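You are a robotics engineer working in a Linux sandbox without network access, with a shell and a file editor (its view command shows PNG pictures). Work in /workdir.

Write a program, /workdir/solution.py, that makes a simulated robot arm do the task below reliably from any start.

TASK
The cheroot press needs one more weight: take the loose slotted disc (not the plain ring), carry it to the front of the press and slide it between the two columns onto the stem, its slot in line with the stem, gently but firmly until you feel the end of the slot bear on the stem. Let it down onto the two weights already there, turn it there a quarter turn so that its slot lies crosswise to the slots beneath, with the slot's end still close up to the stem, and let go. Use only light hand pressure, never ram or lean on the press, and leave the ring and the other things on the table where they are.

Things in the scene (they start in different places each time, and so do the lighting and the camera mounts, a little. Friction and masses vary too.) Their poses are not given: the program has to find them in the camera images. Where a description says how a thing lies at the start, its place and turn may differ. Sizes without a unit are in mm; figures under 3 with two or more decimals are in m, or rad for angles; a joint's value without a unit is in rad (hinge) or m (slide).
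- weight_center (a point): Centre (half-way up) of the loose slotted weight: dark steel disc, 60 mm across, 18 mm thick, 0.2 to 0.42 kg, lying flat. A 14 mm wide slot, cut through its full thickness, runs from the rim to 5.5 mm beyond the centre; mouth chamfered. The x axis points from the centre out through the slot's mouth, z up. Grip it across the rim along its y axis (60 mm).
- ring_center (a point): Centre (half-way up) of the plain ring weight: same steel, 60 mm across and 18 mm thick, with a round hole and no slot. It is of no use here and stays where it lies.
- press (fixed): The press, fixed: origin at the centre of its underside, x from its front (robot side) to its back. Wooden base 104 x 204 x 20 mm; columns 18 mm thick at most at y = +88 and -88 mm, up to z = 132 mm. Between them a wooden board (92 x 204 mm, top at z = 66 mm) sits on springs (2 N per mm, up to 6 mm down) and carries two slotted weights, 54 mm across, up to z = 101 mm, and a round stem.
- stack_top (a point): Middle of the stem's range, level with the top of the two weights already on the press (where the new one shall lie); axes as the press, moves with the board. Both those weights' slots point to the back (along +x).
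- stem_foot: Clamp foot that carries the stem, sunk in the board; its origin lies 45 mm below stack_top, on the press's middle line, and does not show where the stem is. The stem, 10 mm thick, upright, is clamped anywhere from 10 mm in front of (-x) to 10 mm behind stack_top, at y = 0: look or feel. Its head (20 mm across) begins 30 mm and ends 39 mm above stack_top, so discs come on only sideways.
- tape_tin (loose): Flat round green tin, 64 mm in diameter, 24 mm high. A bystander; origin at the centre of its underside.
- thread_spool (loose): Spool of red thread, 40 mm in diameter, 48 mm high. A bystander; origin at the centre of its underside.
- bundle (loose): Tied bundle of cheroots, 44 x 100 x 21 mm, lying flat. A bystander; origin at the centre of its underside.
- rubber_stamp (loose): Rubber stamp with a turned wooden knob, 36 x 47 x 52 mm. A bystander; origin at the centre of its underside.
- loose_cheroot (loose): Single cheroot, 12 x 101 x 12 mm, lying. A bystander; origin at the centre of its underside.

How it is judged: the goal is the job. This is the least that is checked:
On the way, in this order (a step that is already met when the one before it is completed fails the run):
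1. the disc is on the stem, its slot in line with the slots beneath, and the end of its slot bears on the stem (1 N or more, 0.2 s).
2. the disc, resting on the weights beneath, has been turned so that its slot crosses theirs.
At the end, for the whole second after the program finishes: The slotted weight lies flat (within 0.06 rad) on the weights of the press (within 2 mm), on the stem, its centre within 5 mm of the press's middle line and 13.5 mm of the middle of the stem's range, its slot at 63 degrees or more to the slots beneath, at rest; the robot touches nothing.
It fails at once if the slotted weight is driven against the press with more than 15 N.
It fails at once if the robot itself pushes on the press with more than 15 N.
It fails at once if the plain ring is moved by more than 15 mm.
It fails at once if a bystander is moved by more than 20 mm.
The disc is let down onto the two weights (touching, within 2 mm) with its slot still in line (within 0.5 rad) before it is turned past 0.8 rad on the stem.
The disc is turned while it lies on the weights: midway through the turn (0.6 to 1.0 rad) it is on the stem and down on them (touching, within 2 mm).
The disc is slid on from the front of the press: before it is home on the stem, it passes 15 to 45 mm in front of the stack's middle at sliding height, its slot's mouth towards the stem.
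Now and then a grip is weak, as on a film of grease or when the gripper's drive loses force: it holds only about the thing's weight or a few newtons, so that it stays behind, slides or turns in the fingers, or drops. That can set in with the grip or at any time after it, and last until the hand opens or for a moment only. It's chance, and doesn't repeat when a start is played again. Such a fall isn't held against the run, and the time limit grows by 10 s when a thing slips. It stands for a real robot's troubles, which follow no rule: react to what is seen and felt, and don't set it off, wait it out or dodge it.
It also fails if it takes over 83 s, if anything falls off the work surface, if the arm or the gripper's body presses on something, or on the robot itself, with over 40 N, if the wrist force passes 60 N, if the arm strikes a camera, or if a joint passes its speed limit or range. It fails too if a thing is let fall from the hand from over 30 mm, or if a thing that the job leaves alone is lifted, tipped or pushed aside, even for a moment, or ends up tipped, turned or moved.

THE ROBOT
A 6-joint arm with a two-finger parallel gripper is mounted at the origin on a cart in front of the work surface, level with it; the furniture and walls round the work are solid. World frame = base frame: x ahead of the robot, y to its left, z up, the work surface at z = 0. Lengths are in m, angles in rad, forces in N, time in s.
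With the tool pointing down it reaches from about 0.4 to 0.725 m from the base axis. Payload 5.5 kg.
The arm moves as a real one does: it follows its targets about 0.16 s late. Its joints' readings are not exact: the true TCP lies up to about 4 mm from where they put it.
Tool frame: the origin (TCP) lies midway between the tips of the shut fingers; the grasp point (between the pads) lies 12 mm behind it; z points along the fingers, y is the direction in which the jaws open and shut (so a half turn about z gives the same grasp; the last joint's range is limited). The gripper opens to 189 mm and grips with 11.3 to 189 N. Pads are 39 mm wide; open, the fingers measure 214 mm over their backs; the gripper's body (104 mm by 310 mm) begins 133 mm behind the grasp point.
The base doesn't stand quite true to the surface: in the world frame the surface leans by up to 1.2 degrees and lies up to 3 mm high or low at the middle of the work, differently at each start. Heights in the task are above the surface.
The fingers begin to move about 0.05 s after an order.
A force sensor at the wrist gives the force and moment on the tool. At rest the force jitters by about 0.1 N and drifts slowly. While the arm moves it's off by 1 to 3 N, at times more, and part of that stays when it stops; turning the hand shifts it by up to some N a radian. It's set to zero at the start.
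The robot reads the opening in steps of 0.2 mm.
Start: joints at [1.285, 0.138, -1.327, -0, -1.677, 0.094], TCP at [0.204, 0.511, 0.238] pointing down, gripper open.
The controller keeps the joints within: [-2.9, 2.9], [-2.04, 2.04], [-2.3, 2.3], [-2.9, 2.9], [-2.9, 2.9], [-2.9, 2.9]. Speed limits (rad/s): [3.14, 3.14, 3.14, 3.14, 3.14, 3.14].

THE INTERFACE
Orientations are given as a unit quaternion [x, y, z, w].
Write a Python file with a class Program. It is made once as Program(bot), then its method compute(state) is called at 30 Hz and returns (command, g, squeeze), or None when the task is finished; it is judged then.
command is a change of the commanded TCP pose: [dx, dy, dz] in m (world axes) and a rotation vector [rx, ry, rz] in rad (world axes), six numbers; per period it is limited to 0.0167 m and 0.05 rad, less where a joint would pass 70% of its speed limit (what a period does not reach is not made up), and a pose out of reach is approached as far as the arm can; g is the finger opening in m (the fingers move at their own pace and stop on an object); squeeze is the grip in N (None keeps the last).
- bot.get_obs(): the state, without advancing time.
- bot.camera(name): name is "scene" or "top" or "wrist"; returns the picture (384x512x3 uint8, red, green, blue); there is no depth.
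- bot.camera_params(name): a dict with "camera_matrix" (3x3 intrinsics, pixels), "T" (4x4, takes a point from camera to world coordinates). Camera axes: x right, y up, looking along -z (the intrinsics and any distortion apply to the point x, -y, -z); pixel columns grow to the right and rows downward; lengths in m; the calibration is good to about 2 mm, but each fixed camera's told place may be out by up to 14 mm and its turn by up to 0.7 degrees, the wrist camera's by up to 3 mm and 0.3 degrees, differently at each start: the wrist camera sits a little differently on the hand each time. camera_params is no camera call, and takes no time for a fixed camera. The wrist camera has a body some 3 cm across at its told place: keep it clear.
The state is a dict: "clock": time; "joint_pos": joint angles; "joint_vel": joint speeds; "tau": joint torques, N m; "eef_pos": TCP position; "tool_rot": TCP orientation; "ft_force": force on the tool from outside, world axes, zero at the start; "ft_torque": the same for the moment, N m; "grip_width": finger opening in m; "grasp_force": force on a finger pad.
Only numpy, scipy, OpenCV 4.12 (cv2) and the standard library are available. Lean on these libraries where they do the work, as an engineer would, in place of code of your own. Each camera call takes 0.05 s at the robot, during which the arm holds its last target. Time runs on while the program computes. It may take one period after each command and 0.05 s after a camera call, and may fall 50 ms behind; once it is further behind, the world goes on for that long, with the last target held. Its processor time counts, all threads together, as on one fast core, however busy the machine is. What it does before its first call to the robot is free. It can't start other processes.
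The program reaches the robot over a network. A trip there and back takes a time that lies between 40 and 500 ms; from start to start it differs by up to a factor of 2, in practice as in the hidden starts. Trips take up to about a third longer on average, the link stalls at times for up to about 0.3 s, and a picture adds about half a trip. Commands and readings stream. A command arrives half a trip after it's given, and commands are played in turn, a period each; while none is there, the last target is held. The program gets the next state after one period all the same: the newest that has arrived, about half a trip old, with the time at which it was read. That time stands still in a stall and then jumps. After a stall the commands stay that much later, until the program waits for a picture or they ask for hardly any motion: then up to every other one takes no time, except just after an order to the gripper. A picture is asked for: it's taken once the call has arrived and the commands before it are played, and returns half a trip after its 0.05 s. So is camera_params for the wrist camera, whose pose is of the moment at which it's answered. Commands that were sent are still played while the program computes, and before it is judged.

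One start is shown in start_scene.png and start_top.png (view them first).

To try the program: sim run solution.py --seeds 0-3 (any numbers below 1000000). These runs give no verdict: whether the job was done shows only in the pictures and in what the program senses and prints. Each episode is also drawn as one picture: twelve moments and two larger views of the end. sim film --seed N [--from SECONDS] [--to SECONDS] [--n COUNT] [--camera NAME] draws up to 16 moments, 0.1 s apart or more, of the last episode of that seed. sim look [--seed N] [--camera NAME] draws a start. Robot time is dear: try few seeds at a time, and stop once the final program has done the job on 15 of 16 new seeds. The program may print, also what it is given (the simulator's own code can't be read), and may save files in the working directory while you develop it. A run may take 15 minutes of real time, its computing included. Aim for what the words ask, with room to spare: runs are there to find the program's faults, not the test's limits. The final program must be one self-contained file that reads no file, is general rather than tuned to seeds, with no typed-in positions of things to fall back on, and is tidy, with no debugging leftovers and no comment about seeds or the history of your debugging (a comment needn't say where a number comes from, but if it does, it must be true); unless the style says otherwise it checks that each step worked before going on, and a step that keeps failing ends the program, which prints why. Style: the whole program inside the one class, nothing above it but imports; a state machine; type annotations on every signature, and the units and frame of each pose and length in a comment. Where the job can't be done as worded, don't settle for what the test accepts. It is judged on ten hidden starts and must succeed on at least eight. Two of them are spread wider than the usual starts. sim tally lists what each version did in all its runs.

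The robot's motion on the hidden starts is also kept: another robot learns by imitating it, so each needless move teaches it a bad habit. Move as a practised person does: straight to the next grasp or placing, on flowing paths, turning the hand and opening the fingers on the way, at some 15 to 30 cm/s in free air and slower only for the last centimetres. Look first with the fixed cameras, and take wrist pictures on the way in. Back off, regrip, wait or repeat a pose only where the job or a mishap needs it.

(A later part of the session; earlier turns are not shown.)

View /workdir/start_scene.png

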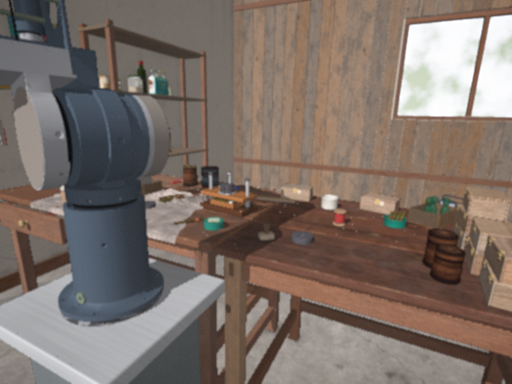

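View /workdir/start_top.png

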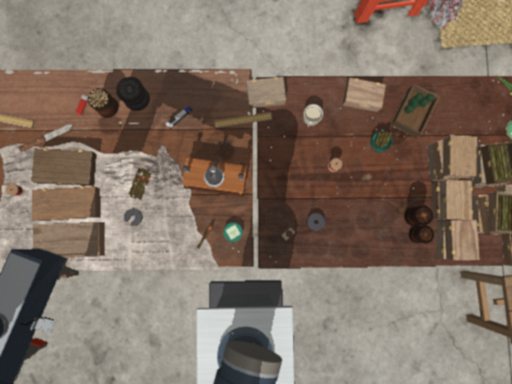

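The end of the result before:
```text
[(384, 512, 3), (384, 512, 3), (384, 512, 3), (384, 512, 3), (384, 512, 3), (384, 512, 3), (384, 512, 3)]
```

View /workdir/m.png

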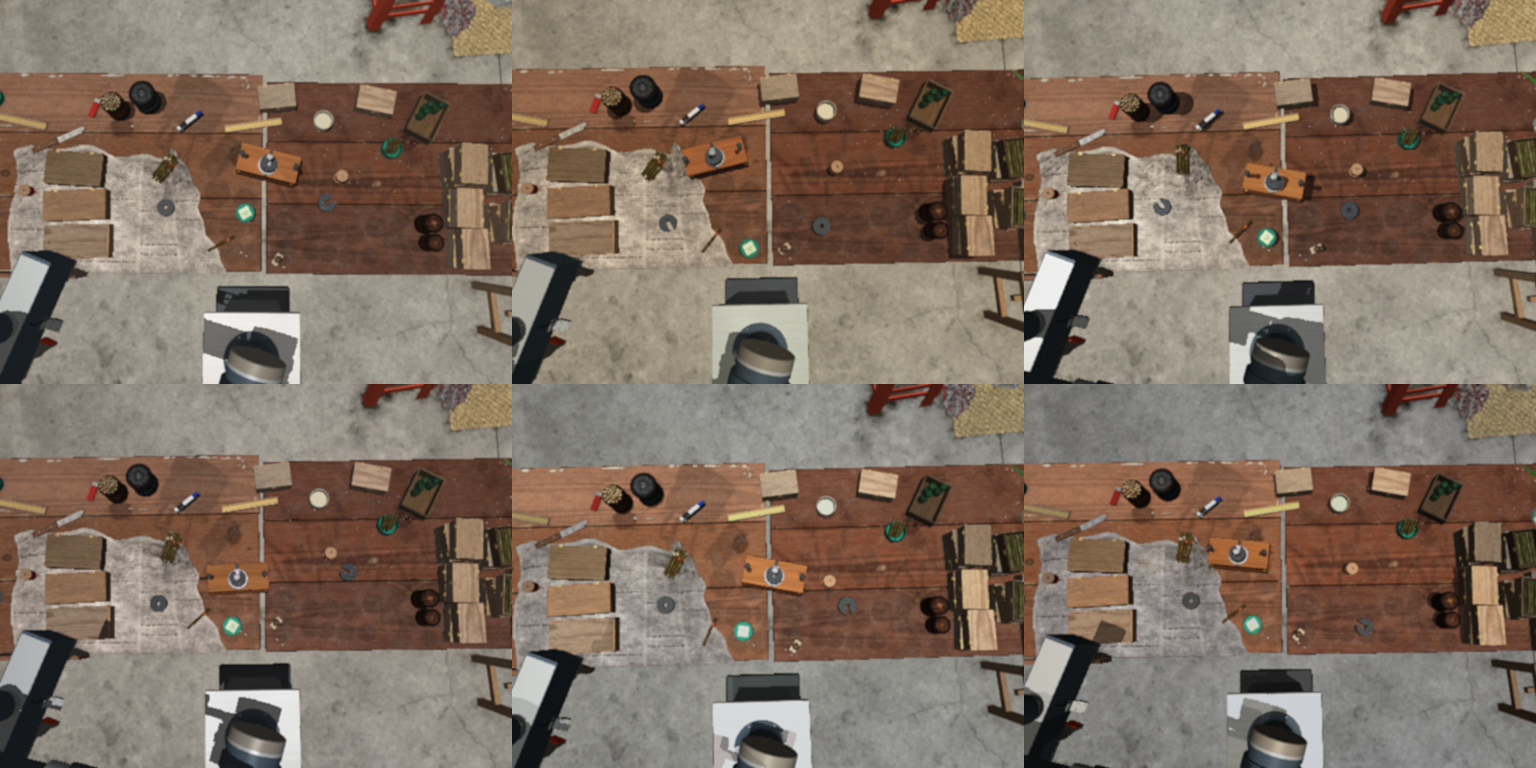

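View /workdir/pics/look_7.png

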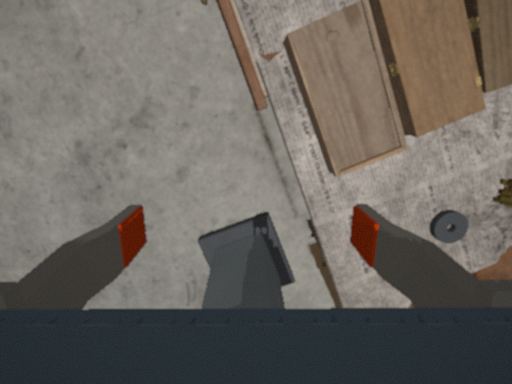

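```bash
cd /workdir; mkdir -p d; cat > probe.py <<'E'
import numpy as np, cv2, pickle, time, os
np.set_printoptions(precision=4,suppress=True)
class Program:
    def __init__(s,bot):
        s.bot=bot; s.n=0
        o=bot.get_obs(); print(o)
        D={'obs':o}
        for c in ['top','scene','wrist']:
            p=bot.camera_params(c); print(c,p, bot.get_obs()['clock']); D[c]=(bot.camera(c),p); print(bot.get_obs()['clock'])
        pickle.dump(D,open(f'/workdir/d/p_{time.time_ns()}.pkl','wb'))
    def compute(s,st):
        s.n+=1
        print(st['clock'],st['grip_width'])
        if s.n>40: return None
        return np.zeros(6),0.08,None
E
sim run probe.py --seeds 0; ls d
```

```text
seed 0: ran (3.37 s)
  peaks (forces smoothed over 0.04 s; joint_speed as a share of its limit): {'wrist_N': 0.12, 'joint_speed': 0.0}
  printed:
    {'clock': 0.0, 'joint_pos': array([ 1.2846,  0.138 , -1.3278,  0.0001, -1.6767,  0.0936]), 'joint_vel': array([ 0.0013, -0.0007, -0.0017, -0.0009, -0.002 ,  0.0002]), 'tau': array([ -0.1212, -71.0979,  49.6774,  -3.4076,  -0.0799,   0.0037]), 'eef_pos': array([0.2038, 0.5107, 0.238 ]), 'tool_rot': array([ 0.8279,  0.5609, -0.0004,  0.0002]), 'ft_force': array([0., 0., 0.]), 'ft_torque': array([-0.    , -0.0004,  0.0003]), 'grasp_force': 0.0, 'grip_width': 0.18853}
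    top {'camera_matrix': array([[420.52  ,   0.    , 256.4002],
           [  0.    , 420.52  , 190.3702],
           [  0.    ,   0.    ,   1.    ]]), 'T': array([[-0.003 ,  0.9924, -0.1231,  0.3872],
           [-0.9999, -0.0042, -0.0094, -0.0273],
           [-0.0098,  0.1231,  0.9923,  1.4427],
           [ 0.    ,  0.    ,  0.    ,  1.    ]])} 0.0
    0.1417
    scene {'camera_matrix': array([[297.6066,   0.    , 254.46  ],
           [  0.    , 297.6066, 194.3355],
           [  0.    ,   0.    ,   1.    ]]), 'T': array([[ 0.4452,  0.2222, -0.8674, -0.334 ],
           [-0.8942,  0.0587, -0.4438, -0.4946],
           [-0.0477,  0.9732,  0.2249,  0.3144],
           [ 0.    ,  0.    ,  0.    ,  1.    ]])} 0.1417
    0.3417
    wrist {'camera_matrix': array([[283.2208,   0.    , 249.0863],
           [  0.    , 283.2208, 190.0996],
           [  0.    ,   0.    ,   1.    ]]), 'T': array([[ 0.9285,  0.3581,  0.0978,  0.2409],
           [-0.3712,  0.8951,  0.2471,  0.5994],
           [ 0.0009, -0.2658,  0.964 ,  0.4816],
           [ 0.    ,  0.    ,  0.    ,  1.    ]])} 0.4417
    0.6333
    0.6333 0.18853
    0.6583 0.18853
    0.6917 0.18853
    0.7333 0.18853
    0.7667 0.18853
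    0.8 0.18632
    0.825 0.18207
    0.8667 0.17221
    0.9 0.1632
    0.9333 0.15368
    0.9583 0.14637
    0.9917 0.13651000000000002
    1.0333 0.12410000000000002
    1.0667 0.11407
    1.1 0.10404000000000001
    1.1333 0.09418000000000001
    1.1583 0.0884
    1.2 0.08347
    1.225 0.08211
    1.2583 0.08109000000000001
    1.3 0.08041000000000001
    1.3333 0.08024
    1.3667 0.08007
    1.4 0.08007
    1.425 0.08007
    1.4667 0.08007
    1.5 0.08007
    1.5333 0.08007
    1.5667 0.08007
    1.6 0.08007
    1.6333 0.08007
    1.6667 0.08007
    1.6917 0.08007
    1.7333 0.08007
    1.7667 0.08007
    1.7917 0.08007
    1.825 0.08007
    1.8667 0.08007
    1.9 0.08007
    1.9333 0.08007
    1.9583 0.08007
seed 0 drawn, picture: /workdir/pics/film_1_0.png
1 run
p_1799217515115802578.pkl
```

```bash
cd /workdir; mkdir -p tops; for s in $(seq 0 39); do f=$(sim look --seed $s --camera top | awk '{print $2}'); mv $f tops/t$s.png; done; python3 -c "
import cv2,numpy as np,pickle,glob
D=pickle.load(open(glob.glob('d/p_*')[0],'rb'))
w=D['wrist'][0][...,::-1]
cv2.imwrite('w.png',cv2.resize(w,None,fx=3,fy=3,interpolation=cv2.INTER_CUBIC))
ims=[cv2.resize(cv2.imread(f'tops/t{i}.png')[125:275,110:390],None,fx=1.4,fy=1.4,interpolation=cv2.INTER_CUBIC) for i in range(40)]
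cv2.imwrite('m.png',np.vstack([np.hstack(ims[i*5:i*5+5]) for i in range(8)]))
"
```

View /workdir/m.png

View /workdir/w.png

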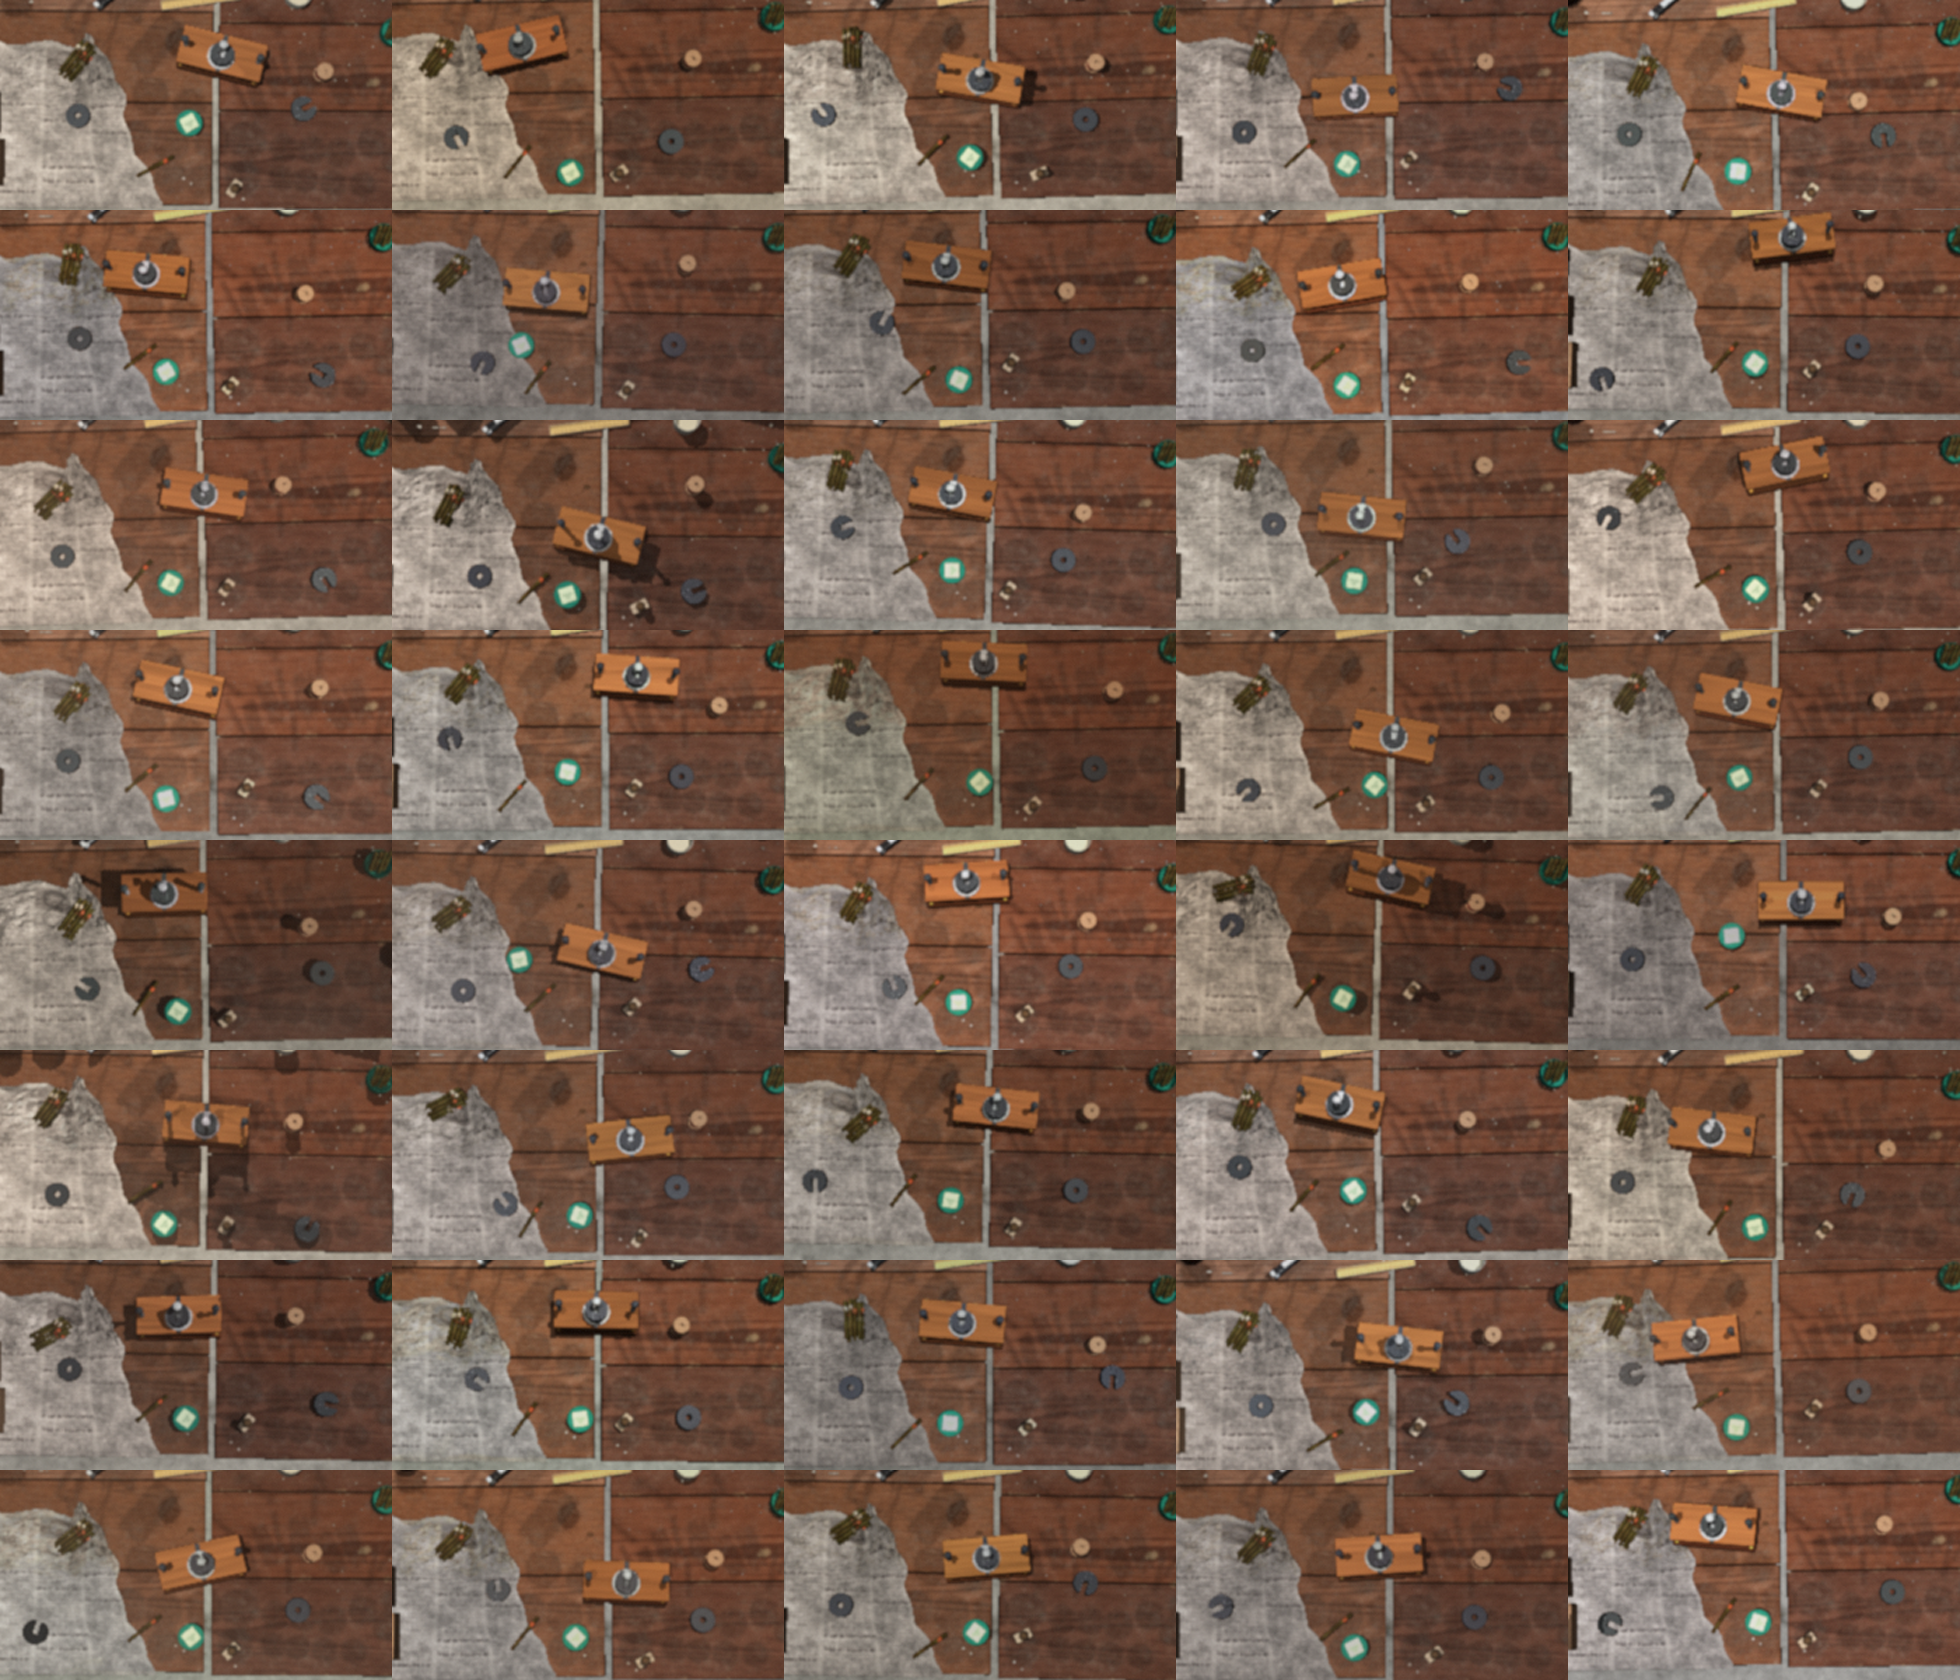

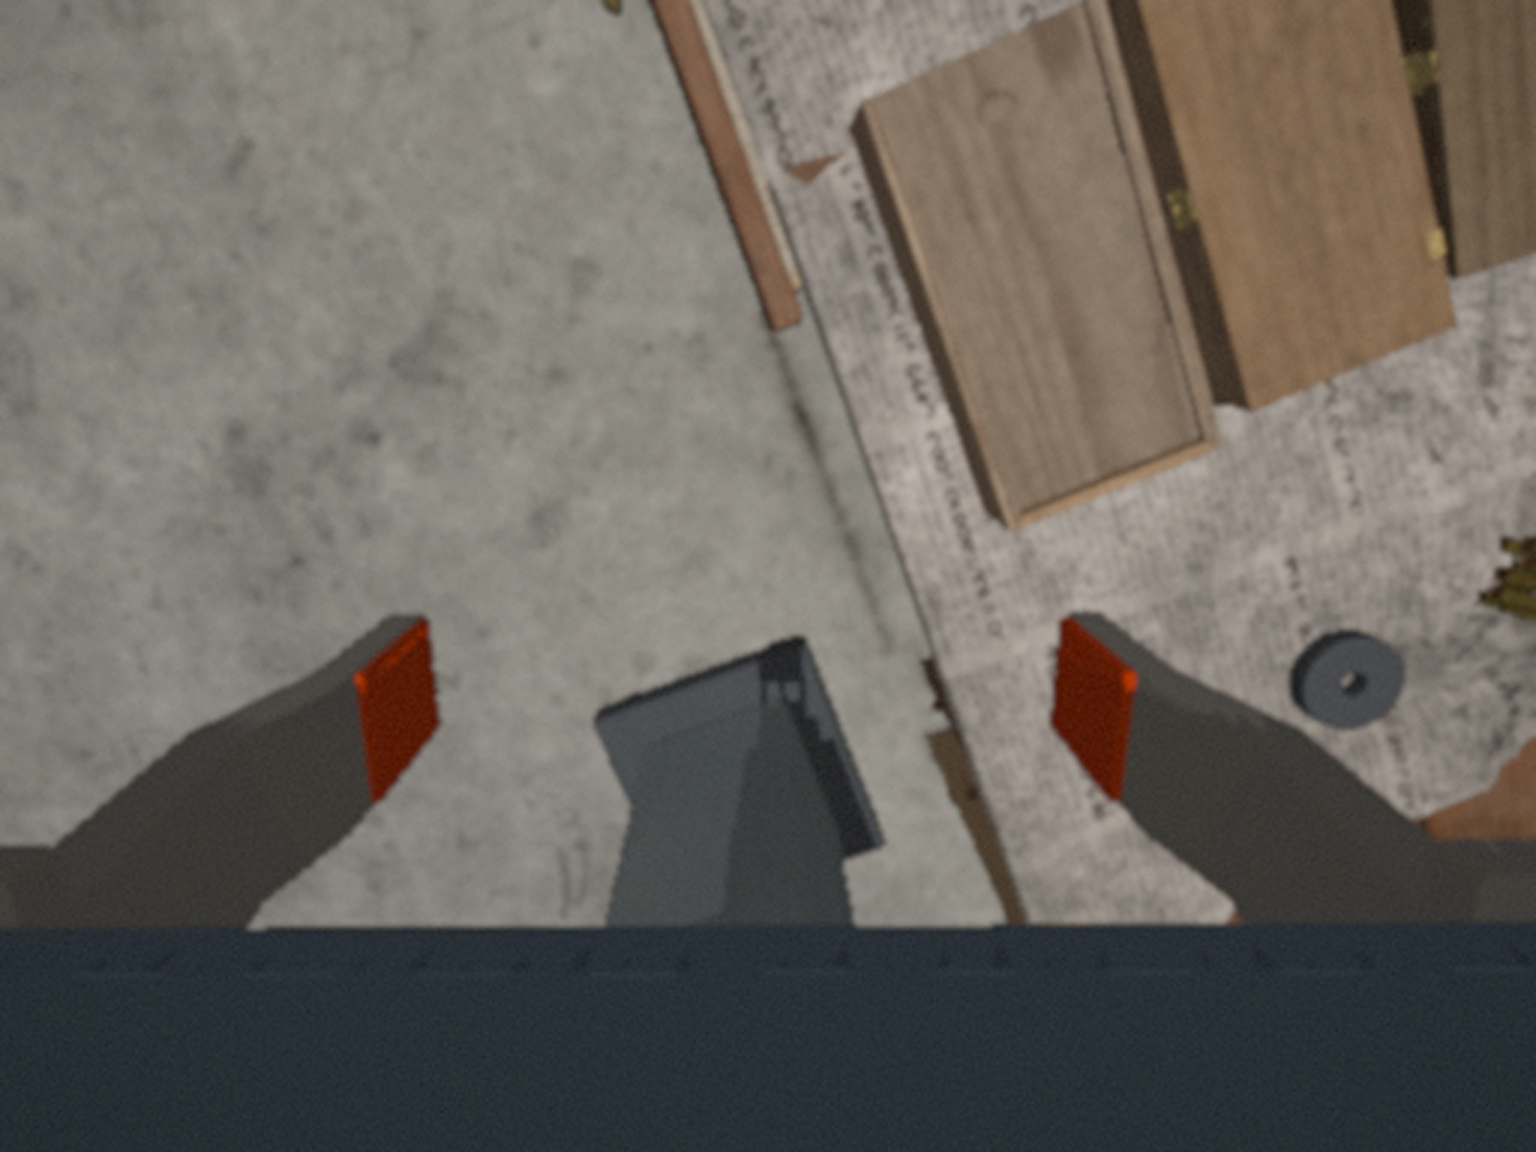

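```bash
cd /workdir; cat > topdev.py <<'E'
import cv2,numpy as np,pickle,glob,time
from scipy import ndimage
D=pickle.load(open(sorted(glob.glob('d/p_*'))[0],'rb'))
P=D['top'][1];K=P['camera_matrix'];T=P['T']
def project(K,T,p):
    c=(p-T[:3,3])@T[:3,:3]*[1,-1,-1]
    return c[...,:2]/c[...,2:]*[K[0,0],K[1,1]]+K[:2,2]
def sample(img,uv):
    uv=uv.astype(np.float32)
    return cv2.remap(img,uv.reshape(-1,uv.shape[-2],2),None,cv2.INTER_LINEAR,borderMode=cv2.BORDER_REPLICATE).reshape(uv.shape[:-1]+img.shape[2:])
def feat(img):
    l=np.log(img.astype(np.float32)+8)
    return np.dstack([l.mean(2),1.5*(l[...,0]-l[...,2]),3*(l[...,1]-(l[...,0]+l[...,2])/2)])
STEP=.003
def grid(z):
    x,y=np.meshgrid(np.arange(.30,.85,STEP),np.arange(-.55,.55,STEP),indexing='ij')
    return np.dstack([x,y,np.full_like(x,z)])
def press(F):
    g=grid(.066); m=sample(F,project(K,T,g))
    u,v=np.meshgrid(np.arange(-24,25)*STEP,np.arange(-42,43)*STEP,indexing='ij')
    r=np.hypot(u,v);best=(-9,)
    L=np.ascontiguousarray(m[...,0]);C=np.ascontiguousarray(m[...,1])
    # centre: bright ring round dark stack
    rr=np.hypot(*np.meshgrid(np.arange(-16,17)*STEP,np.arange(-16,17)*STEP))
    tl=np.where(rr<.027,-1.,np.where(rr<.035,1,.3)).astype(np.float32); tl[rr<.011]=.3
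    sl=cv2.matchTemplate(cv2.copyMakeBorder(L,16,16,16,16,cv2.BORDER_REPLICATE),cv2.GaussianBlur(tl,(0,0),1),cv2.TM_CCOEFF_NORMED)
    tc=(rr>.035).astype(np.float32)
    sc=cv2.matchTemplate(cv2.copyMakeBorder(C,16,16,16,16,cv2.BORDER_REPLICATE),cv2.GaussianBlur(tc,(0,0),1),cv2.TM_CCOEFF_NORMED)
    s=sl+sc
    pk=np.argwhere((s==ndimage.maximum_filter(s,15))&(s>.6))
    out=[]
    for i,j in pk:
        c=g[i,j]
        yaw=np.arange(-.9,.9,.02)[:,None,None]
        a=np.linspace(-.095,.095,20); 
        pts=np.array([[ (sx*(.046+d),y) for sx in(-1,1) for y in a]+[(x,sy*(.102+d)) for sy in (-1,1) for x in np.linspace(-.04,.04,8)] for d in(-.006,.007)])
        W=np.stack([c[0]+pts[...,0]*np.cos(yaw)-pts[...,1]*np.sin(yaw),c[1]+pts[...,0]*np.sin(yaw)+pts[...,1]*np.cos(yaw),c[2]+0*yaw*pts[...,0]],-1)
        f=sample(F,project(K,T,W))
        d=f[:,0]-f[:,1]
        e=np.clip(d[...,0]+.5*d[...,1],-.3,.3).mean(1)/.3
        k=np.argmax(ndimage.gaussian_filter1d(e,1.5))
        out.append((s[i,j]+e[k],s[i,j],e[k],c,yaw[k,0,0]))
    out.sort(key=lambda t:-t[0])
    return out
def discs(F,pc):
    g=grid(.018); m=sample(F,project(K,T,g))
    ang=np.arange(16)*np.pi/8
    pad=np.pad(m,((14,14),(14,14),(0,0)),mode='edge');H,Wd=m.shape[:2]
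    sh=lambda r,a:pad[14+round(r*np.cos(a)/STEP):,14+round(r*np.sin(a)/STEP):][:H,:Wd]
    inner=np.stack([sh(.021,a) for a in ang]);col=np.median(inner,0)
    din=np.sort(np.abs(inner-col).sum(-1),0)[:12].mean(0)
    dout=np.sort(np.stack([np.abs(sh(.037,a)-col).sum(-1) for a in ang]),0)[:8].mean(0)
    s=dout/(din+.06)*(np.abs(col[...,1])<.5)*(np.abs(col[...,2])<.35)*(np.hypot(g[...,0]-pc[0],g[...,1]-pc[1])>.06)
    s=cv2.GaussianBlur(s.astype(np.float32),(0,0),1)
    pk=np.argwhere((s==ndimage.maximum_filter(s,15))&(s>1.2))
    out=[]
    for i,j in pk:
        c=g[i,j]
        a=np.arange(72)[:,None]*np.pi/36; r=np.linspace(.011,.024,6)
        f=sample(F,project(K,T,c+np.stack([r*np.cos(a),r*np.sin(a),0*a*r],-1)))
        p=ndimage.gaussian_filter1d(np.abs(f-col[i,j]).sum(-1).mean(1),2,mode='wrap')
        out.append((s[i,j],(p.max()-np.median(p))/dout[i,j],c,a[p.argmax(),0],col[i,j]))
    out.sort(key=lambda t:-t[0]);return out
if __name__=='__main__':
  ims=[];np.set_printoptions(precision=2,suppress=True)
  for n in range(40):
    im=cv2.imread(f'tops/t{n}.png');F=feat(im[...,::-1]);t=time.time()
    p=press(F);d=discs(F,p[0][3])
    print(n,'%.2f'%(time.time()-t),[(round(float(a[1]),2),round(float(a[2]),2)) for a in p[:2]],p[0][3][:2],round(p[0][4],2),'|',*[f'{a[0]:.1f}/{a[1]:.2f} {a[2][:2]} {a[4]}' for a in d[:3]])
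    c,y=p[0][3:]
    im=cv2.resize(im,None,fx=1.4,fy=1.4,interpolation=cv2.INTER_CUBIC)
    q=project(K,T,c+np.array([[a*np.cos(y)-b*np.sin(y),a*np.sin(y)+b*np.cos(y),0] for a,b in[(.046,.102),(.046,-.102),(-.046,-.102),(-.046,.102)]]))
    cv2.polylines(im,[np.int32(q*1.4+.7)],True,(0,255,0))
    a=max(d[:2],key=lambda a:a[1]);q=np.int32(project(K,T,a[2]+np.array([[0,0,0],[.06*np.cos(a[3]),.06*np.sin(a[3]),0]]))*1.4+.7)
    cv2.line(im,q[0],q[1],(0,0,255));ims.append(im[175:385,154:546])
  cv2.imwrite('m.png',np.vstack([np.hstack(ims[i*5:i*5+5]) for i in range(8)]))
E
python3 topdev.py
```

View /workdir/m.png

```text
0 0.11 [(1.3, 0.85), (1.51, 0.18)] [ 0.65 -0.05] -0.26 | 10.9/0.92 [ 0.52 -0.25] [ 4.45 -0.06  0.01] 9.5/0.04 [ 0.81 -0.25] [5.3  0.31 0.15] 7.6/0.02 [0.51 0.3 ] [ 4.49 -0.06 -0.  ]
1 0.10 [(1.04, 0.8), (1.41, 0.03)] [0.67 0.17] 0.22 | 14.4/0.01 [ 0.44 -0.19] [ 4.44 -0.03  0.08] 8.8/0.96 [0.46 0.33] [ 4.41 -0.03  0.08] 5.4/0.08 [ 0.84 -0.21] [5.31 0.4  0.19]
2 0.11 [(1.12, 0.77), (1.39, 0.17)] [0.59 0.01] -0.16 | 13.2/0.02 [ 0.5  -0.24] [ 4.39 -0.12 -0.02] 8.4/0.93 [0.51 0.39] [ 4.56 -0.11 -0.02] 5.7/0.20 [ 0.83 -0.22] [5.3  0.33 0.15]
3 0.11 [(1.18, 0.48), (1.54, 0.08)] [0.55 0.05] 0.04 | 11.7/0.80 [ 0.57 -0.32] [ 4.35 -0.11 -0.03] 9.2/0.04 [0.47 0.32] [ 4.37 -0.1  -0.03] 6.9/0.04 [ 0.83 -0.23] [5.31 0.28 0.13]
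4 0.11 [(1.22, 0.77), (1.44, 0.14)] [ 0.56 -0.03] -0.18 | 13.0/0.92 [ 0.46 -0.28] [ 4.52 -0.06  0.12] 13.0/0.02 [ 0.8  -0.21] [5.39 0.11 0.15] 7.3/0.05 [0.46 0.34] [ 4.52 -0.06  0.12]
5 0.11 [(1.13, 0.79), (1.21, 0.2)] [0.63 0.13] -0.1 | 14.3/0.02 [ 0.81 -0.22] [5.32 0.16 0.2 ] 9.2/0.94 [ 0.39 -0.29] [ 4.45  0.02 -0.03] 5.7/0.02 [0.48 0.29] [ 4.38  0.03 -0.02]
6 0.11 [(1.26, 0.71), (1.41, 0.15)] [0.58 0.11] -0.08 | 11.7/0.02 [ 0.82 -0.23] [5.22 0.05 0.02] 9.2/0.05 [ 0.46 -0.2 ] [ 4.35 -0.03 -0.18] 6.3/0.87 [0.42 0.26] [ 4.39 -0.05 -0.13]
7 0.10 [(1.06, 0.42), (0.89, 0.45)] [0.64 0.09] -0.14 | 11.1/0.02 [ 0.47 -0.24] [ 4.34 -0.1  -0.04] 6.2/0.07 [ 0.84 -0.2 ] [5.27 0.24 0.21] 5.7/1.04 [0.51 0.25] [ 4.36 -0.1  -0.04]
8 0.10 [(1.32, 0.76), (0.71, 0.52)] [0.6  0.08] 0.18 | 14.3/0.01 [ 0.81 -0.21] [5.36 0.23 0.29] 10.4/0.94 [ 0.42 -0.34] [4.45 0.07 0.06] 5.5/0.03 [0.45 0.3 ] [4.51 0.08 0.05]
9 0.11 [(1.14, 0.85), (1.41, 0.17)] [ 0.71 -0.06] 0.14 | 12.6/0.01 [ 0.46 -0.22] [ 4.42 -0.12 -0.07] 11.8/0.03 [ 0.81 -0.24] [5.36 0.16 0.16] 8.6/0.87 [0.38 0.4 ] [ 4.32 -0.12 -0.06]
10 0.10 [(1.14, 0.85), (1.55, 0.11)] [ 0.6  -0.01] -0.16 | 12.3/0.96 [ 0.4 -0.3] [4.62 0.01 0.03] 8.4/0.03 [ 0.82 -0.2 ] [5.35 0.34 0.14] 8.4/0.05 [0.46 0.33] [4.55 0.05 0.02]
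11 0.10 [(1.06, 0.78), (1.55, 0.15)] [ 0.5  -0.02] -0.26 | 10.8/0.05 [0.41 0.27] [ 4.34 -0.1  -0.1 ] 10.0/1.15 [ 0.37 -0.24] [ 4.36 -0.08 -0.1 ] 5.9/0.17 [ 0.79 -0.24] [5.25 0.31 0.14]
12 0.11 [(1.04, 0.64), (1.39, 0.05)] [0.6  0.08] -0.2 | 14.2/0.01 [ 0.81 -0.22] [5.39 0.2  0.2 ] 13.3/0.03 [ 0.45 -0.19] [ 4.56 -0.12 -0.02] 6.6/1.02 [0.53 0.34] [ 4.4  -0.12 -0.02]
13 0.10 [(1.13, 0.73), (1.54, 0.12)] [0.55 0.04] -0.12 | 10.4/1.06 [ 0.49 -0.2 ] [ 4.55 -0.08 -0.09] 8.1/0.03 [0.53 0.25] [ 4.48 -0.06 -0.06] 4.0/0.07 [ 0.84 -0.23] [5.31 0.28 0.15]
14 0.11 [(1.32, 0.84), (1.33, 0.13)] [ 0.67 -0.04] 0.2 | 11.3/0.02 [ 0.47 -0.22] [ 4.39 -0.01 -0.  ] 10.1/0.02 [ 0.81 -0.22] [5.34 0.33 0.14] 8.5/1.01 [0.55 0.39] [ 4.32 -0.01  0.  ]
15 0.10 [(1.23, 0.41), (1.43, 0.07)] [0.64 0.05] -0.24 | 11.0/0.02 [ 0.82 -0.23] [5.36 0.08 0.08] 11.0/0.89 [ 0.38 -0.28] [4.66 0.   0.02] 6.1/0.04 [0.47 0.32] [4.51 0.   0.03]
16 0.10 [(1.26, 0.77), (1.39, 0.14)] [ 0.67 -0.11] -0.08 | 12.5/0.02 [ 0.82 -0.23] [5.38 0.14 0.18] 11.5/0.02 [ 0.43 -0.22] [ 4.46 -0.05 -0.09] 6.3/0.81 [0.53 0.35] [ 4.36 -0.04 -0.09]
17 0.10 [(1.14, 0.66), (1.17, 0.18)] [ 0.7 -0. ] -0.06 | 9.8/0.02 [ 0.45 -0.27] [ 4.16  0.12 -0.02] 6.5/0.85 [0.56 0.31] [4.27 0.12 0.  ] 5.8/0.06 [ 0.84 -0.23] [5.19 0.46 0.21]
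18 0.10 [(1.23, 0.75), (1.44, 0.07)] [ 0.52 -0.04] -0.22 | 11.7/0.01 [ 0.43 -0.28] [ 4.36 -0.04 -0.01] 9.8/0.03 [ 0.82 -0.23] [5.24 0.36 0.17] 8.6/0.87 [0.4  0.31] [ 4.35 -0.04 -0.03]
19 0.10 [(1.25, 0.75), (1.39, 0.15)] [0.61 0.07] -0.22 | 13.7/0.01 [ 0.48 -0.22] [ 4.42 -0.04  0.03] 11.2/0.02 [ 0.82 -0.21] [5.27 0.32 0.14] 6.1/0.92 [0.38 0.26] [4.43 0.01 0.03]
20 0.10 [(0.92, 0.91), (1.4, 0.1)] [0.65 0.09] 0.02 | 9.8/0.02 [ 0.46 -0.29] [4.31 0.09 0.03] 7.6/1.04 [0.43 0.27] [ 4.3  -0.02  0.09] 3.0/0.18 [ 0.83 -0.2 ] [5.12 0.31 0.15]
21 0.10 [(1.07, 0.89), (1.57, 0.08)] [ 0.51 -0.02] -0.24 | 11.7/0.07 [ 0.79 -0.22] [5.32 0.28 0.13] 11.3/0.90 [ 0.47 -0.26] [ 4.48 -0.12 -0.1 ] 8.0/0.03 [0.42 0.31] [ 4.51 -0.06 -0.09]
22 0.10 [(1.16, 0.84), (1.11, 0.12)] [0.68 0.04] 0.06 | 15.1/0.01 [ 0.48 -0.21] [ 4.58 -0.05 -0.  ] 13.4/0.03 [ 0.8  -0.23] [5.38 0.19 0.18] 4.2/0.82 [0.43 0.22] [ 4.63 -0.05 -0.02]
23 0.10 [(1.1, 0.9), (1.38, 0.21)] [ 0.68 -0.04] -0.22 | 12.1/0.01 [ 0.48 -0.26] [ 4.21  0.   -0.08] 8.0/0.92 [0.58 0.35] [ 4.21 -0.01 -0.09] 2.5/0.25 [ 0.82 -0.22] [5.04 0.44 0.17]
24 0.10 [(1.16, 0.8), (1.5, 0.09)] [ 0.63 -0.08] 0.0 | 8.1/0.04 [ 0.83 -0.24] [ 5.26  0.   -0.01] 7.3/0.03 [0.5  0.33] [ 4.32 -0.12 -0.08] 6.6/0.97 [ 0.46 -0.23] [ 4.38 -0.02 -0.17]
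25 0.11 [(1.13, 0.72), (1.5, 0.1)] [ 0.6  -0.02] -0.08 | 10.0/0.04 [0.44 0.35] [4.36 0.04 0.01] 7.2/0.81 [ 0.35 -0.26] [ 4.29  0.02 -0.01] 3.3/0.03 [ 0.81 -0.22] [5.12 0.34 0.13]
26 0.11 [(1.17, 0.93), (1.19, 0.03)] [ 0.56 -0.09] 0.1 | 12.7/0.02 [ 0.45 -0.2 ] [ 4.53 -0.12 -0.05] 10.7/0.03 [ 0.81 -0.22] [5.29 0.25 0.13] 6.6/0.88 [0.41 0.21] [ 4.53 -0.12 -0.04]
27 0.11 [(1.25, 0.85), (1.44, 0.16)] [ 0.64 -0.03] -0.12 | 12.4/0.01 [ 0.45 -0.22] [ 4.39 -0.06 -0.02] 9.2/0.05 [ 0.82 -0.21] [5.28 0.31 0.17] 8.1/0.82 [0.47 0.41] [ 4.28 -0.05  0.  ]
28 0.10 [(1.11, 0.8), (1.49, 0.15)] [0.65 0.09] -0.22 | 10.9/0.96 [ 0.36 -0.25] [ 4.39 -0.13  0.01] 10.3/0.05 [ 0.82 -0.2 ] [5.42 0.16 0.13] 8.5/0.02 [0.5  0.33] [ 4.35 -0.13 -0.  ]
29 0.10 [(1.12, 0.78), (1.52, 0.08)] [0.58 0.13] -0.14 | 11.4/0.02 [ 0.8  -0.23] [5.29 0.37 0.15] 11.2/1.00 [ 0.44 -0.2 ] [4.48 0.02 0.  ] 9.0/0.02 [0.47 0.35] [4.41 0.02 0.01]
30 0.10 [(1.23, 0.95), (1.5, 0.2)] [0.65 0.05] 0.02 | 9.9/0.92 [ 0.44 -0.3 ] [ 4.26 -0.07 -0.03] 8.8/0.04 [0.53 0.32] [ 4.23 -0.02 -0.04] 6.9/0.07 [ 0.82 -0.23] [5.19 0.28 0.13]
31 0.10 [(0.98, 0.63), (1.35, 0.15)] [ 0.65 -0.01] -0.02 | 13.1/0.07 [ 0.82 -0.22] [5.4  0.13 0.21] 12.2/0.02 [ 0.41 -0.23] [ 4.59 -0.08 -0.04] 4.9/0.90 [0.5  0.28] [ 4.53 -0.08 -0.04]
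32 0.10 [(1.18, 0.76), (1.5, 0.17)] [0.63 0.05] -0.08 | 13.0/0.03 [ 0.81 -0.21] [5.26 0.02 0.04] 10.3/1.05 [ 0.5  -0.31] [ 4.43 -0.19 -0.09] 7.3/0.02 [0.48 0.32] [ 4.42 -0.19 -0.1 ]
33 0.10 [(1.06, 0.91), (1.52, 0.09)] [ 0.57 -0.05] -0.12 | 11.3/1.00 [ 0.44 -0.19] [ 4.59 -0.17 -0.03] 7.8/0.06 [ 0.79 -0.23] [5.33 0.14 0.11] 6.9/0.01 [0.44 0.28] [ 4.58 -0.18 -0.04]
34 0.10 [(1.12, 0.82), (1.21, 0.06)] [0.59 0.17] 0.1 | 11.7/0.01 [ 0.47 -0.22] [ 4.54  0.13 -0.05] 6.6/0.06 [ 0.84 -0.22] [5.33 0.26 0.27] 3.9/0.87 [0.51 0.33] [ 4.55  0.11 -0.03]
35 0.11 [(1.31, 0.91), (1.23, 0.04)] [ 0.56 -0.  ] 0.2 | 10.6/0.02 [ 0.81 -0.23] [5.27 0.35 0.17] 10.3/0.01 [ 0.45 -0.23] [ 4.41  0.03 -0.06] 8.2/0.86 [0.4 0.4] [4.07 0.09 0.02]
36 0.10 [(1.04, 0.83), (1.22, 0.2)] [ 0.51 -0.08] -0.06 | 13.1/0.08 [ 0.8  -0.24] [5.3  0.24 0.27] 12.3/0.03 [ 0.42 -0.26] [ 4.5   0.05 -0.03] 4.3/0.80 [0.5  0.23] [ 4.52  0.04 -0.02]
37 0.10 [(1.23, 0.86), (1.5, 0.03)] [ 0.57 -0.01] 0.08 | 13.2/0.01 [ 0.8  -0.23] [5.28 0.26 0.22] 11.1/0.84 [ 0.51 -0.25] [ 4.3  -0.09 -0.06] 8.0/0.05 [0.46 0.35] [ 4.35 -0.1  -0.05]
38 0.10 [(1.33, 0.84), (1.35, 0.19)] [ 0.57 -0.01] 0.06 | 13.1/0.01 [ 0.8  -0.24] [5.26 0.22 0.22] 10.4/0.02 [ 0.43 -0.24] [ 4.35 -0.05 -0.12] 5.4/0.98 [0.46 0.37] [ 4.4  -0.07 -0.09]
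39 0.11 [(1.27, 0.92), (0.97, 0.42)] [0.65 0.13] -0.08 | 14.1/0.01 [ 0.49 -0.3 ] [ 4.5  -0.06  0.05] 6.9/0.03 [ 0.83 -0.23] [5.4  0.21 0.21] 4.7/0.93 [0.41 0.38] [ 4.47 -0.04  0.05]
```

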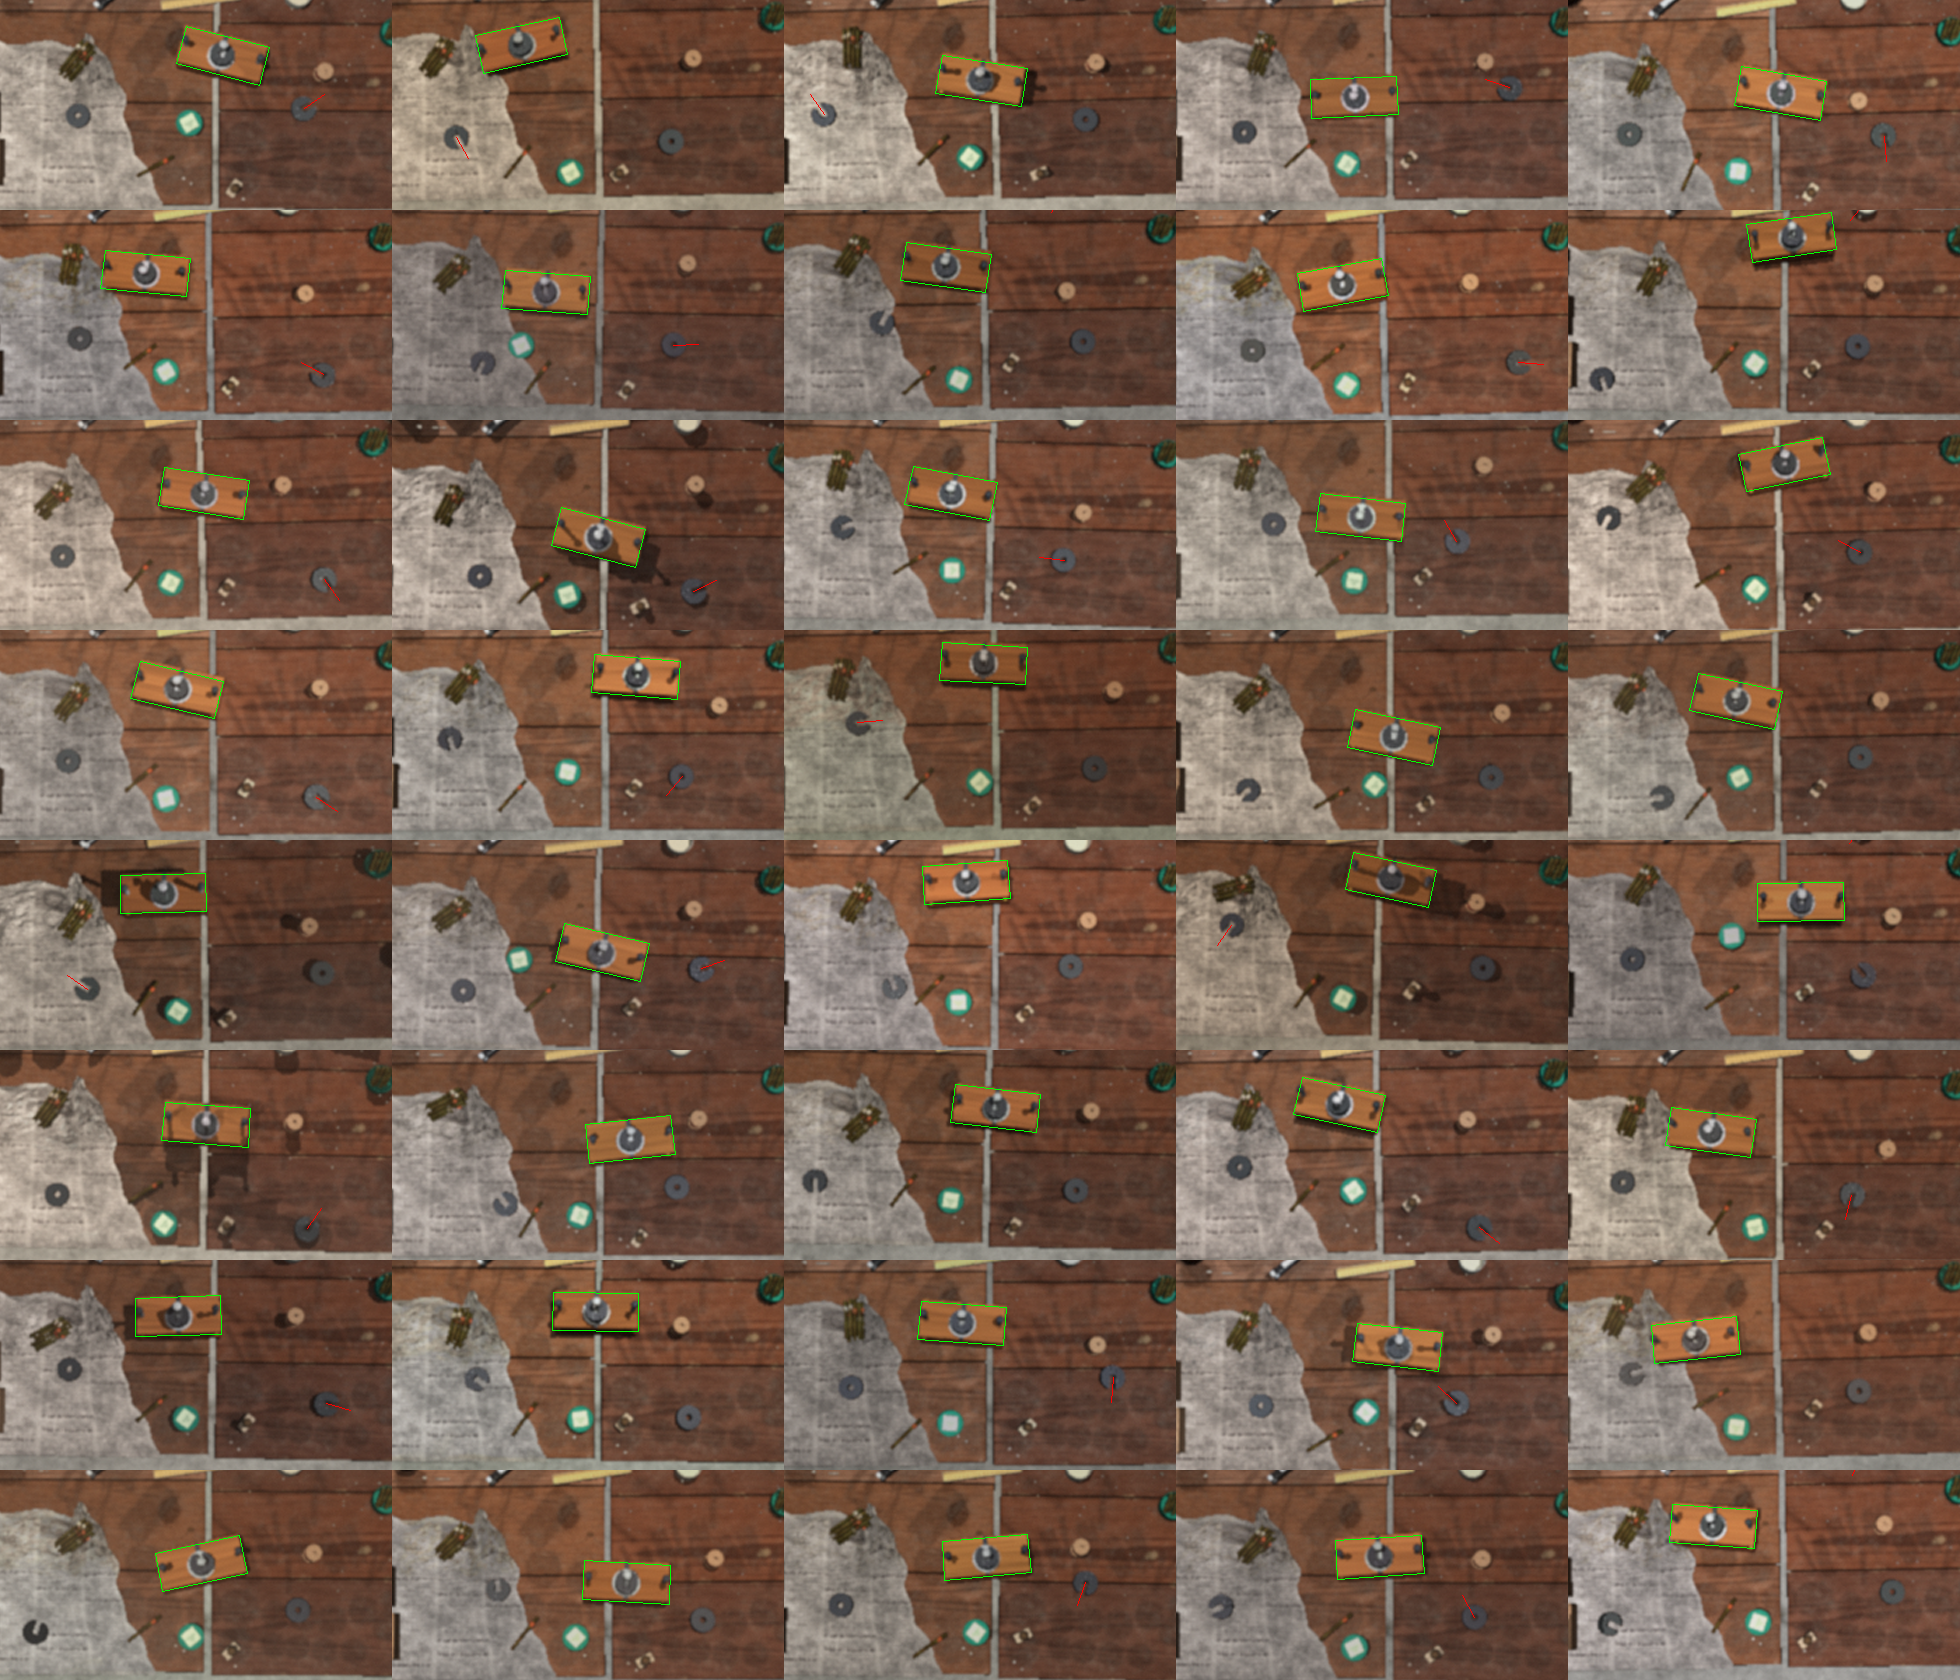

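```bash
cd /workdir; sed -e '/^D=pickle/d;/^P=D/d' -e '/^if __name__/,$d' topdev.py > lib0.py; cat lib0.py > probe.py; cat >> probe.py <<'E'
from scipy.spatial.transform import Rotation as Rot
np.set_printoptions(precision=4,suppress=True)
def Rd(y): return Rot.from_euler('z',y)*Rot.from_euler('x',np.pi)
class Program:
    def __init__(s,bot):
        s.bot=bot; s.st=bot.get_obs(); s.p=s.st['eef_pos'].copy(); s.R=Rot.from_quat(s.st['tool_rot']); s.g=.189; s.sq=40
        s.yaw=np.arctan2(*s.R.as_matrix()[1::-1,0]); s.D={'pics':[],'log':[]}; s.gen=s.run(); s.tag=''
    def step(s,p,y):
        R=Rd(y);c=np.r_[p-s.p,(R*s.R.inv()).as_rotvec()];s.p=p.copy();s.R=R;s.yaw=y;return c
    def move(s,p,y,v=.25,wait=0):
        p0,y0=s.p.copy(),s.yaw;n=int(30*max(np.linalg.norm(p-p0)/v*1.5,abs(y-y0)/1.3*1.5,.4))
        for i in range(1,n+1):
            u=i/n;u=u*u*(3-2*u);yield s.step(p0+(p-p0)*u,y0+(y-y0)*u)
        for i in range(wait): yield np.zeros(6)
    def pic(s,tag,c='wrist'):
        im=s.bot.camera(c);o=s.bot.get_obs();P=s.bot.camera_params(c);s.D['pics'].append(dict(tag=tag,im=im,P=P,o=o,o2=s.bot.get_obs(),cmd=(s.p.copy(),s.yaw)))
        global K,T;K=P['camera_matrix'];T=P['T'];return feat(im)
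    def run(s):
        F=s.pic('top','top');p=press(F)[0];d=max(discs(F,p[3])[:3],key=lambda a:a[1]);s.pic('start')
        c=d[2];q1=np.arctan2(c[1],c[0]);y=q1+np.clip((d[3]-q1+np.pi)%(2*np.pi)-np.pi,-2.8,2.8);print(p,d,y)
        s.g=.1
        yield from s.move(np.r_[c[:2],.13],y,wait=12);s.pic('hover13')
        yield from s.move(np.r_[c[:2],.07],y,wait=12);F=s.pic('hover7')
        dd=[a for a in discs(F,p[3]) if np.linalg.norm(a[2]-c)<.04][0];print(dd);off=dd[2]-c;c=dd[2]
        yield from s.move(np.r_[c[:2],.014],y,wait=15);s.pic('low')
        f0=s.st['ft_force'].copy();s.tag='touch'
        while s.st['ft_force'][2]-f0[2]<4 and s.p[2]>-.015: yield s.step(s.p-[0,0,.00012],y)
        for i in range(15): yield np.zeros(6)
        print('touch',s.p,s.st['eef_pos'],s.st['ft_force']-f0);s.pic('touch');s.tag=''
        z=s.st['eef_pos'][2]
        yield from s.move(np.r_[c[:2],z+.005],y);s.g=.04
        for i in range(30): yield np.zeros(6)
        s.pic('grip')
        yield from s.move(np.r_[c[:2],.12],y,wait=12);s.pic('lift')
        pc=p[3]+off;py=p[4];u=np.array([np.cos(py),np.sin(py),0])
        for dist,z in[(.11,.115),(.08,.115),(.06,.115)]:
            yield from s.move(np.r_[pc[:2],z]-dist*u,py,wait=12);s.pic('stage%g'%dist)
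        yield from s.move(np.r_[pc[:2],.16]-.06*u,py,wait=12);s.pic('up')
        yield from s.move(np.r_[pc[:2],.16]-.06*u,py+1.57,wait=12);s.pic('turn')
        pickle.dump(s.D,open(f'/workdir/d/q_{time.time_ns()}.pkl','wb'))
    def compute(s,st):
        s.st=st;s.D['log'].append((st,s.p.copy(),s.yaw,s.tag))
        c=next(s.gen,None)
        return None if c is None else (c,s.g,s.sq)
E
sim run probe.py --seeds 0,2 || sim run probe.py --seeds 0-1; ls d
```

```text
seed 0: ran (26.12 s, 0.29 s of it while the program computed)
  peaks (forces smoothed over 0.04 s; joint_speed as a share of its limit): {'wrist_N': 20.17, 'joint_speed': 0.41}
  printed:
    (np.float32(2.141122), np.float32(1.295638), np.float32(0.8454842), array([ 0.645, -0.055,  0.066]), np.float64(-0.25999999999999945)) (np.float32(10.998644), np.float32(0.91383815), array([ 0.522, -0.253,  0.018]), np.float64(5.323254218582705), array([ 4.4429, -0.0568,  0.0058], dtype=float32)) -0.9599310885968813
    (np.float32(9.582562), np.float32(0.96241736), array([ 0.513, -0.253,  0.018]), np.float64(5.323254218582705), array([ 4.5263, -0.0793,  0.0148], dtype=float32))
    touch [ 0.513  -0.253  -0.0018] [ 0.5131 -0.253  -0.0003] [-5.6446  2.3888 19.3206]
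seed 2: ran (22.79 s, 0.28 s of it while the program computed)
  peaks (forces smoothed over 0.04 s; joint_speed as a share of its limit): {'wrist_N': 16.47, 'joint_speed': 0.41}
  printed:
    (np.float32(1.9670596), np.float32(1.145277), np.float32(0.82178265), array([ 0.573, -0.004,  0.066]), np.float64(-0.1999999999999994)) (np.float32(8.4226675), np.float32(0.952394), array([0.507, 0.389, 0.018]), np.float64(0.6108652381980153), array([ 4.5674, -0.1118, -0.0183], dtype=float32)) 0.6108652381980152
    (np.float32(3.6098127), np.float32(0.95615125), array([0.501, 0.38 , 0.018]), np.float64(0.6981317007977318), array([ 4.5296, -0.1088, -0.0319], dtype=float32))
    touch [0.501  0.38   0.0032] [0.5013 0.38   0.0046] [-3.9397 -3.7955 15.3224]
seed 0 drawn, picture: /workdir/pics/film_3_0.png
seed 2 drawn, picture: /workdir/pics/film_3_2.png
2 run
p_1799217515115802578.pkl
q_1799217724748061009.pkl
q_1799217726866200364.pkl
```

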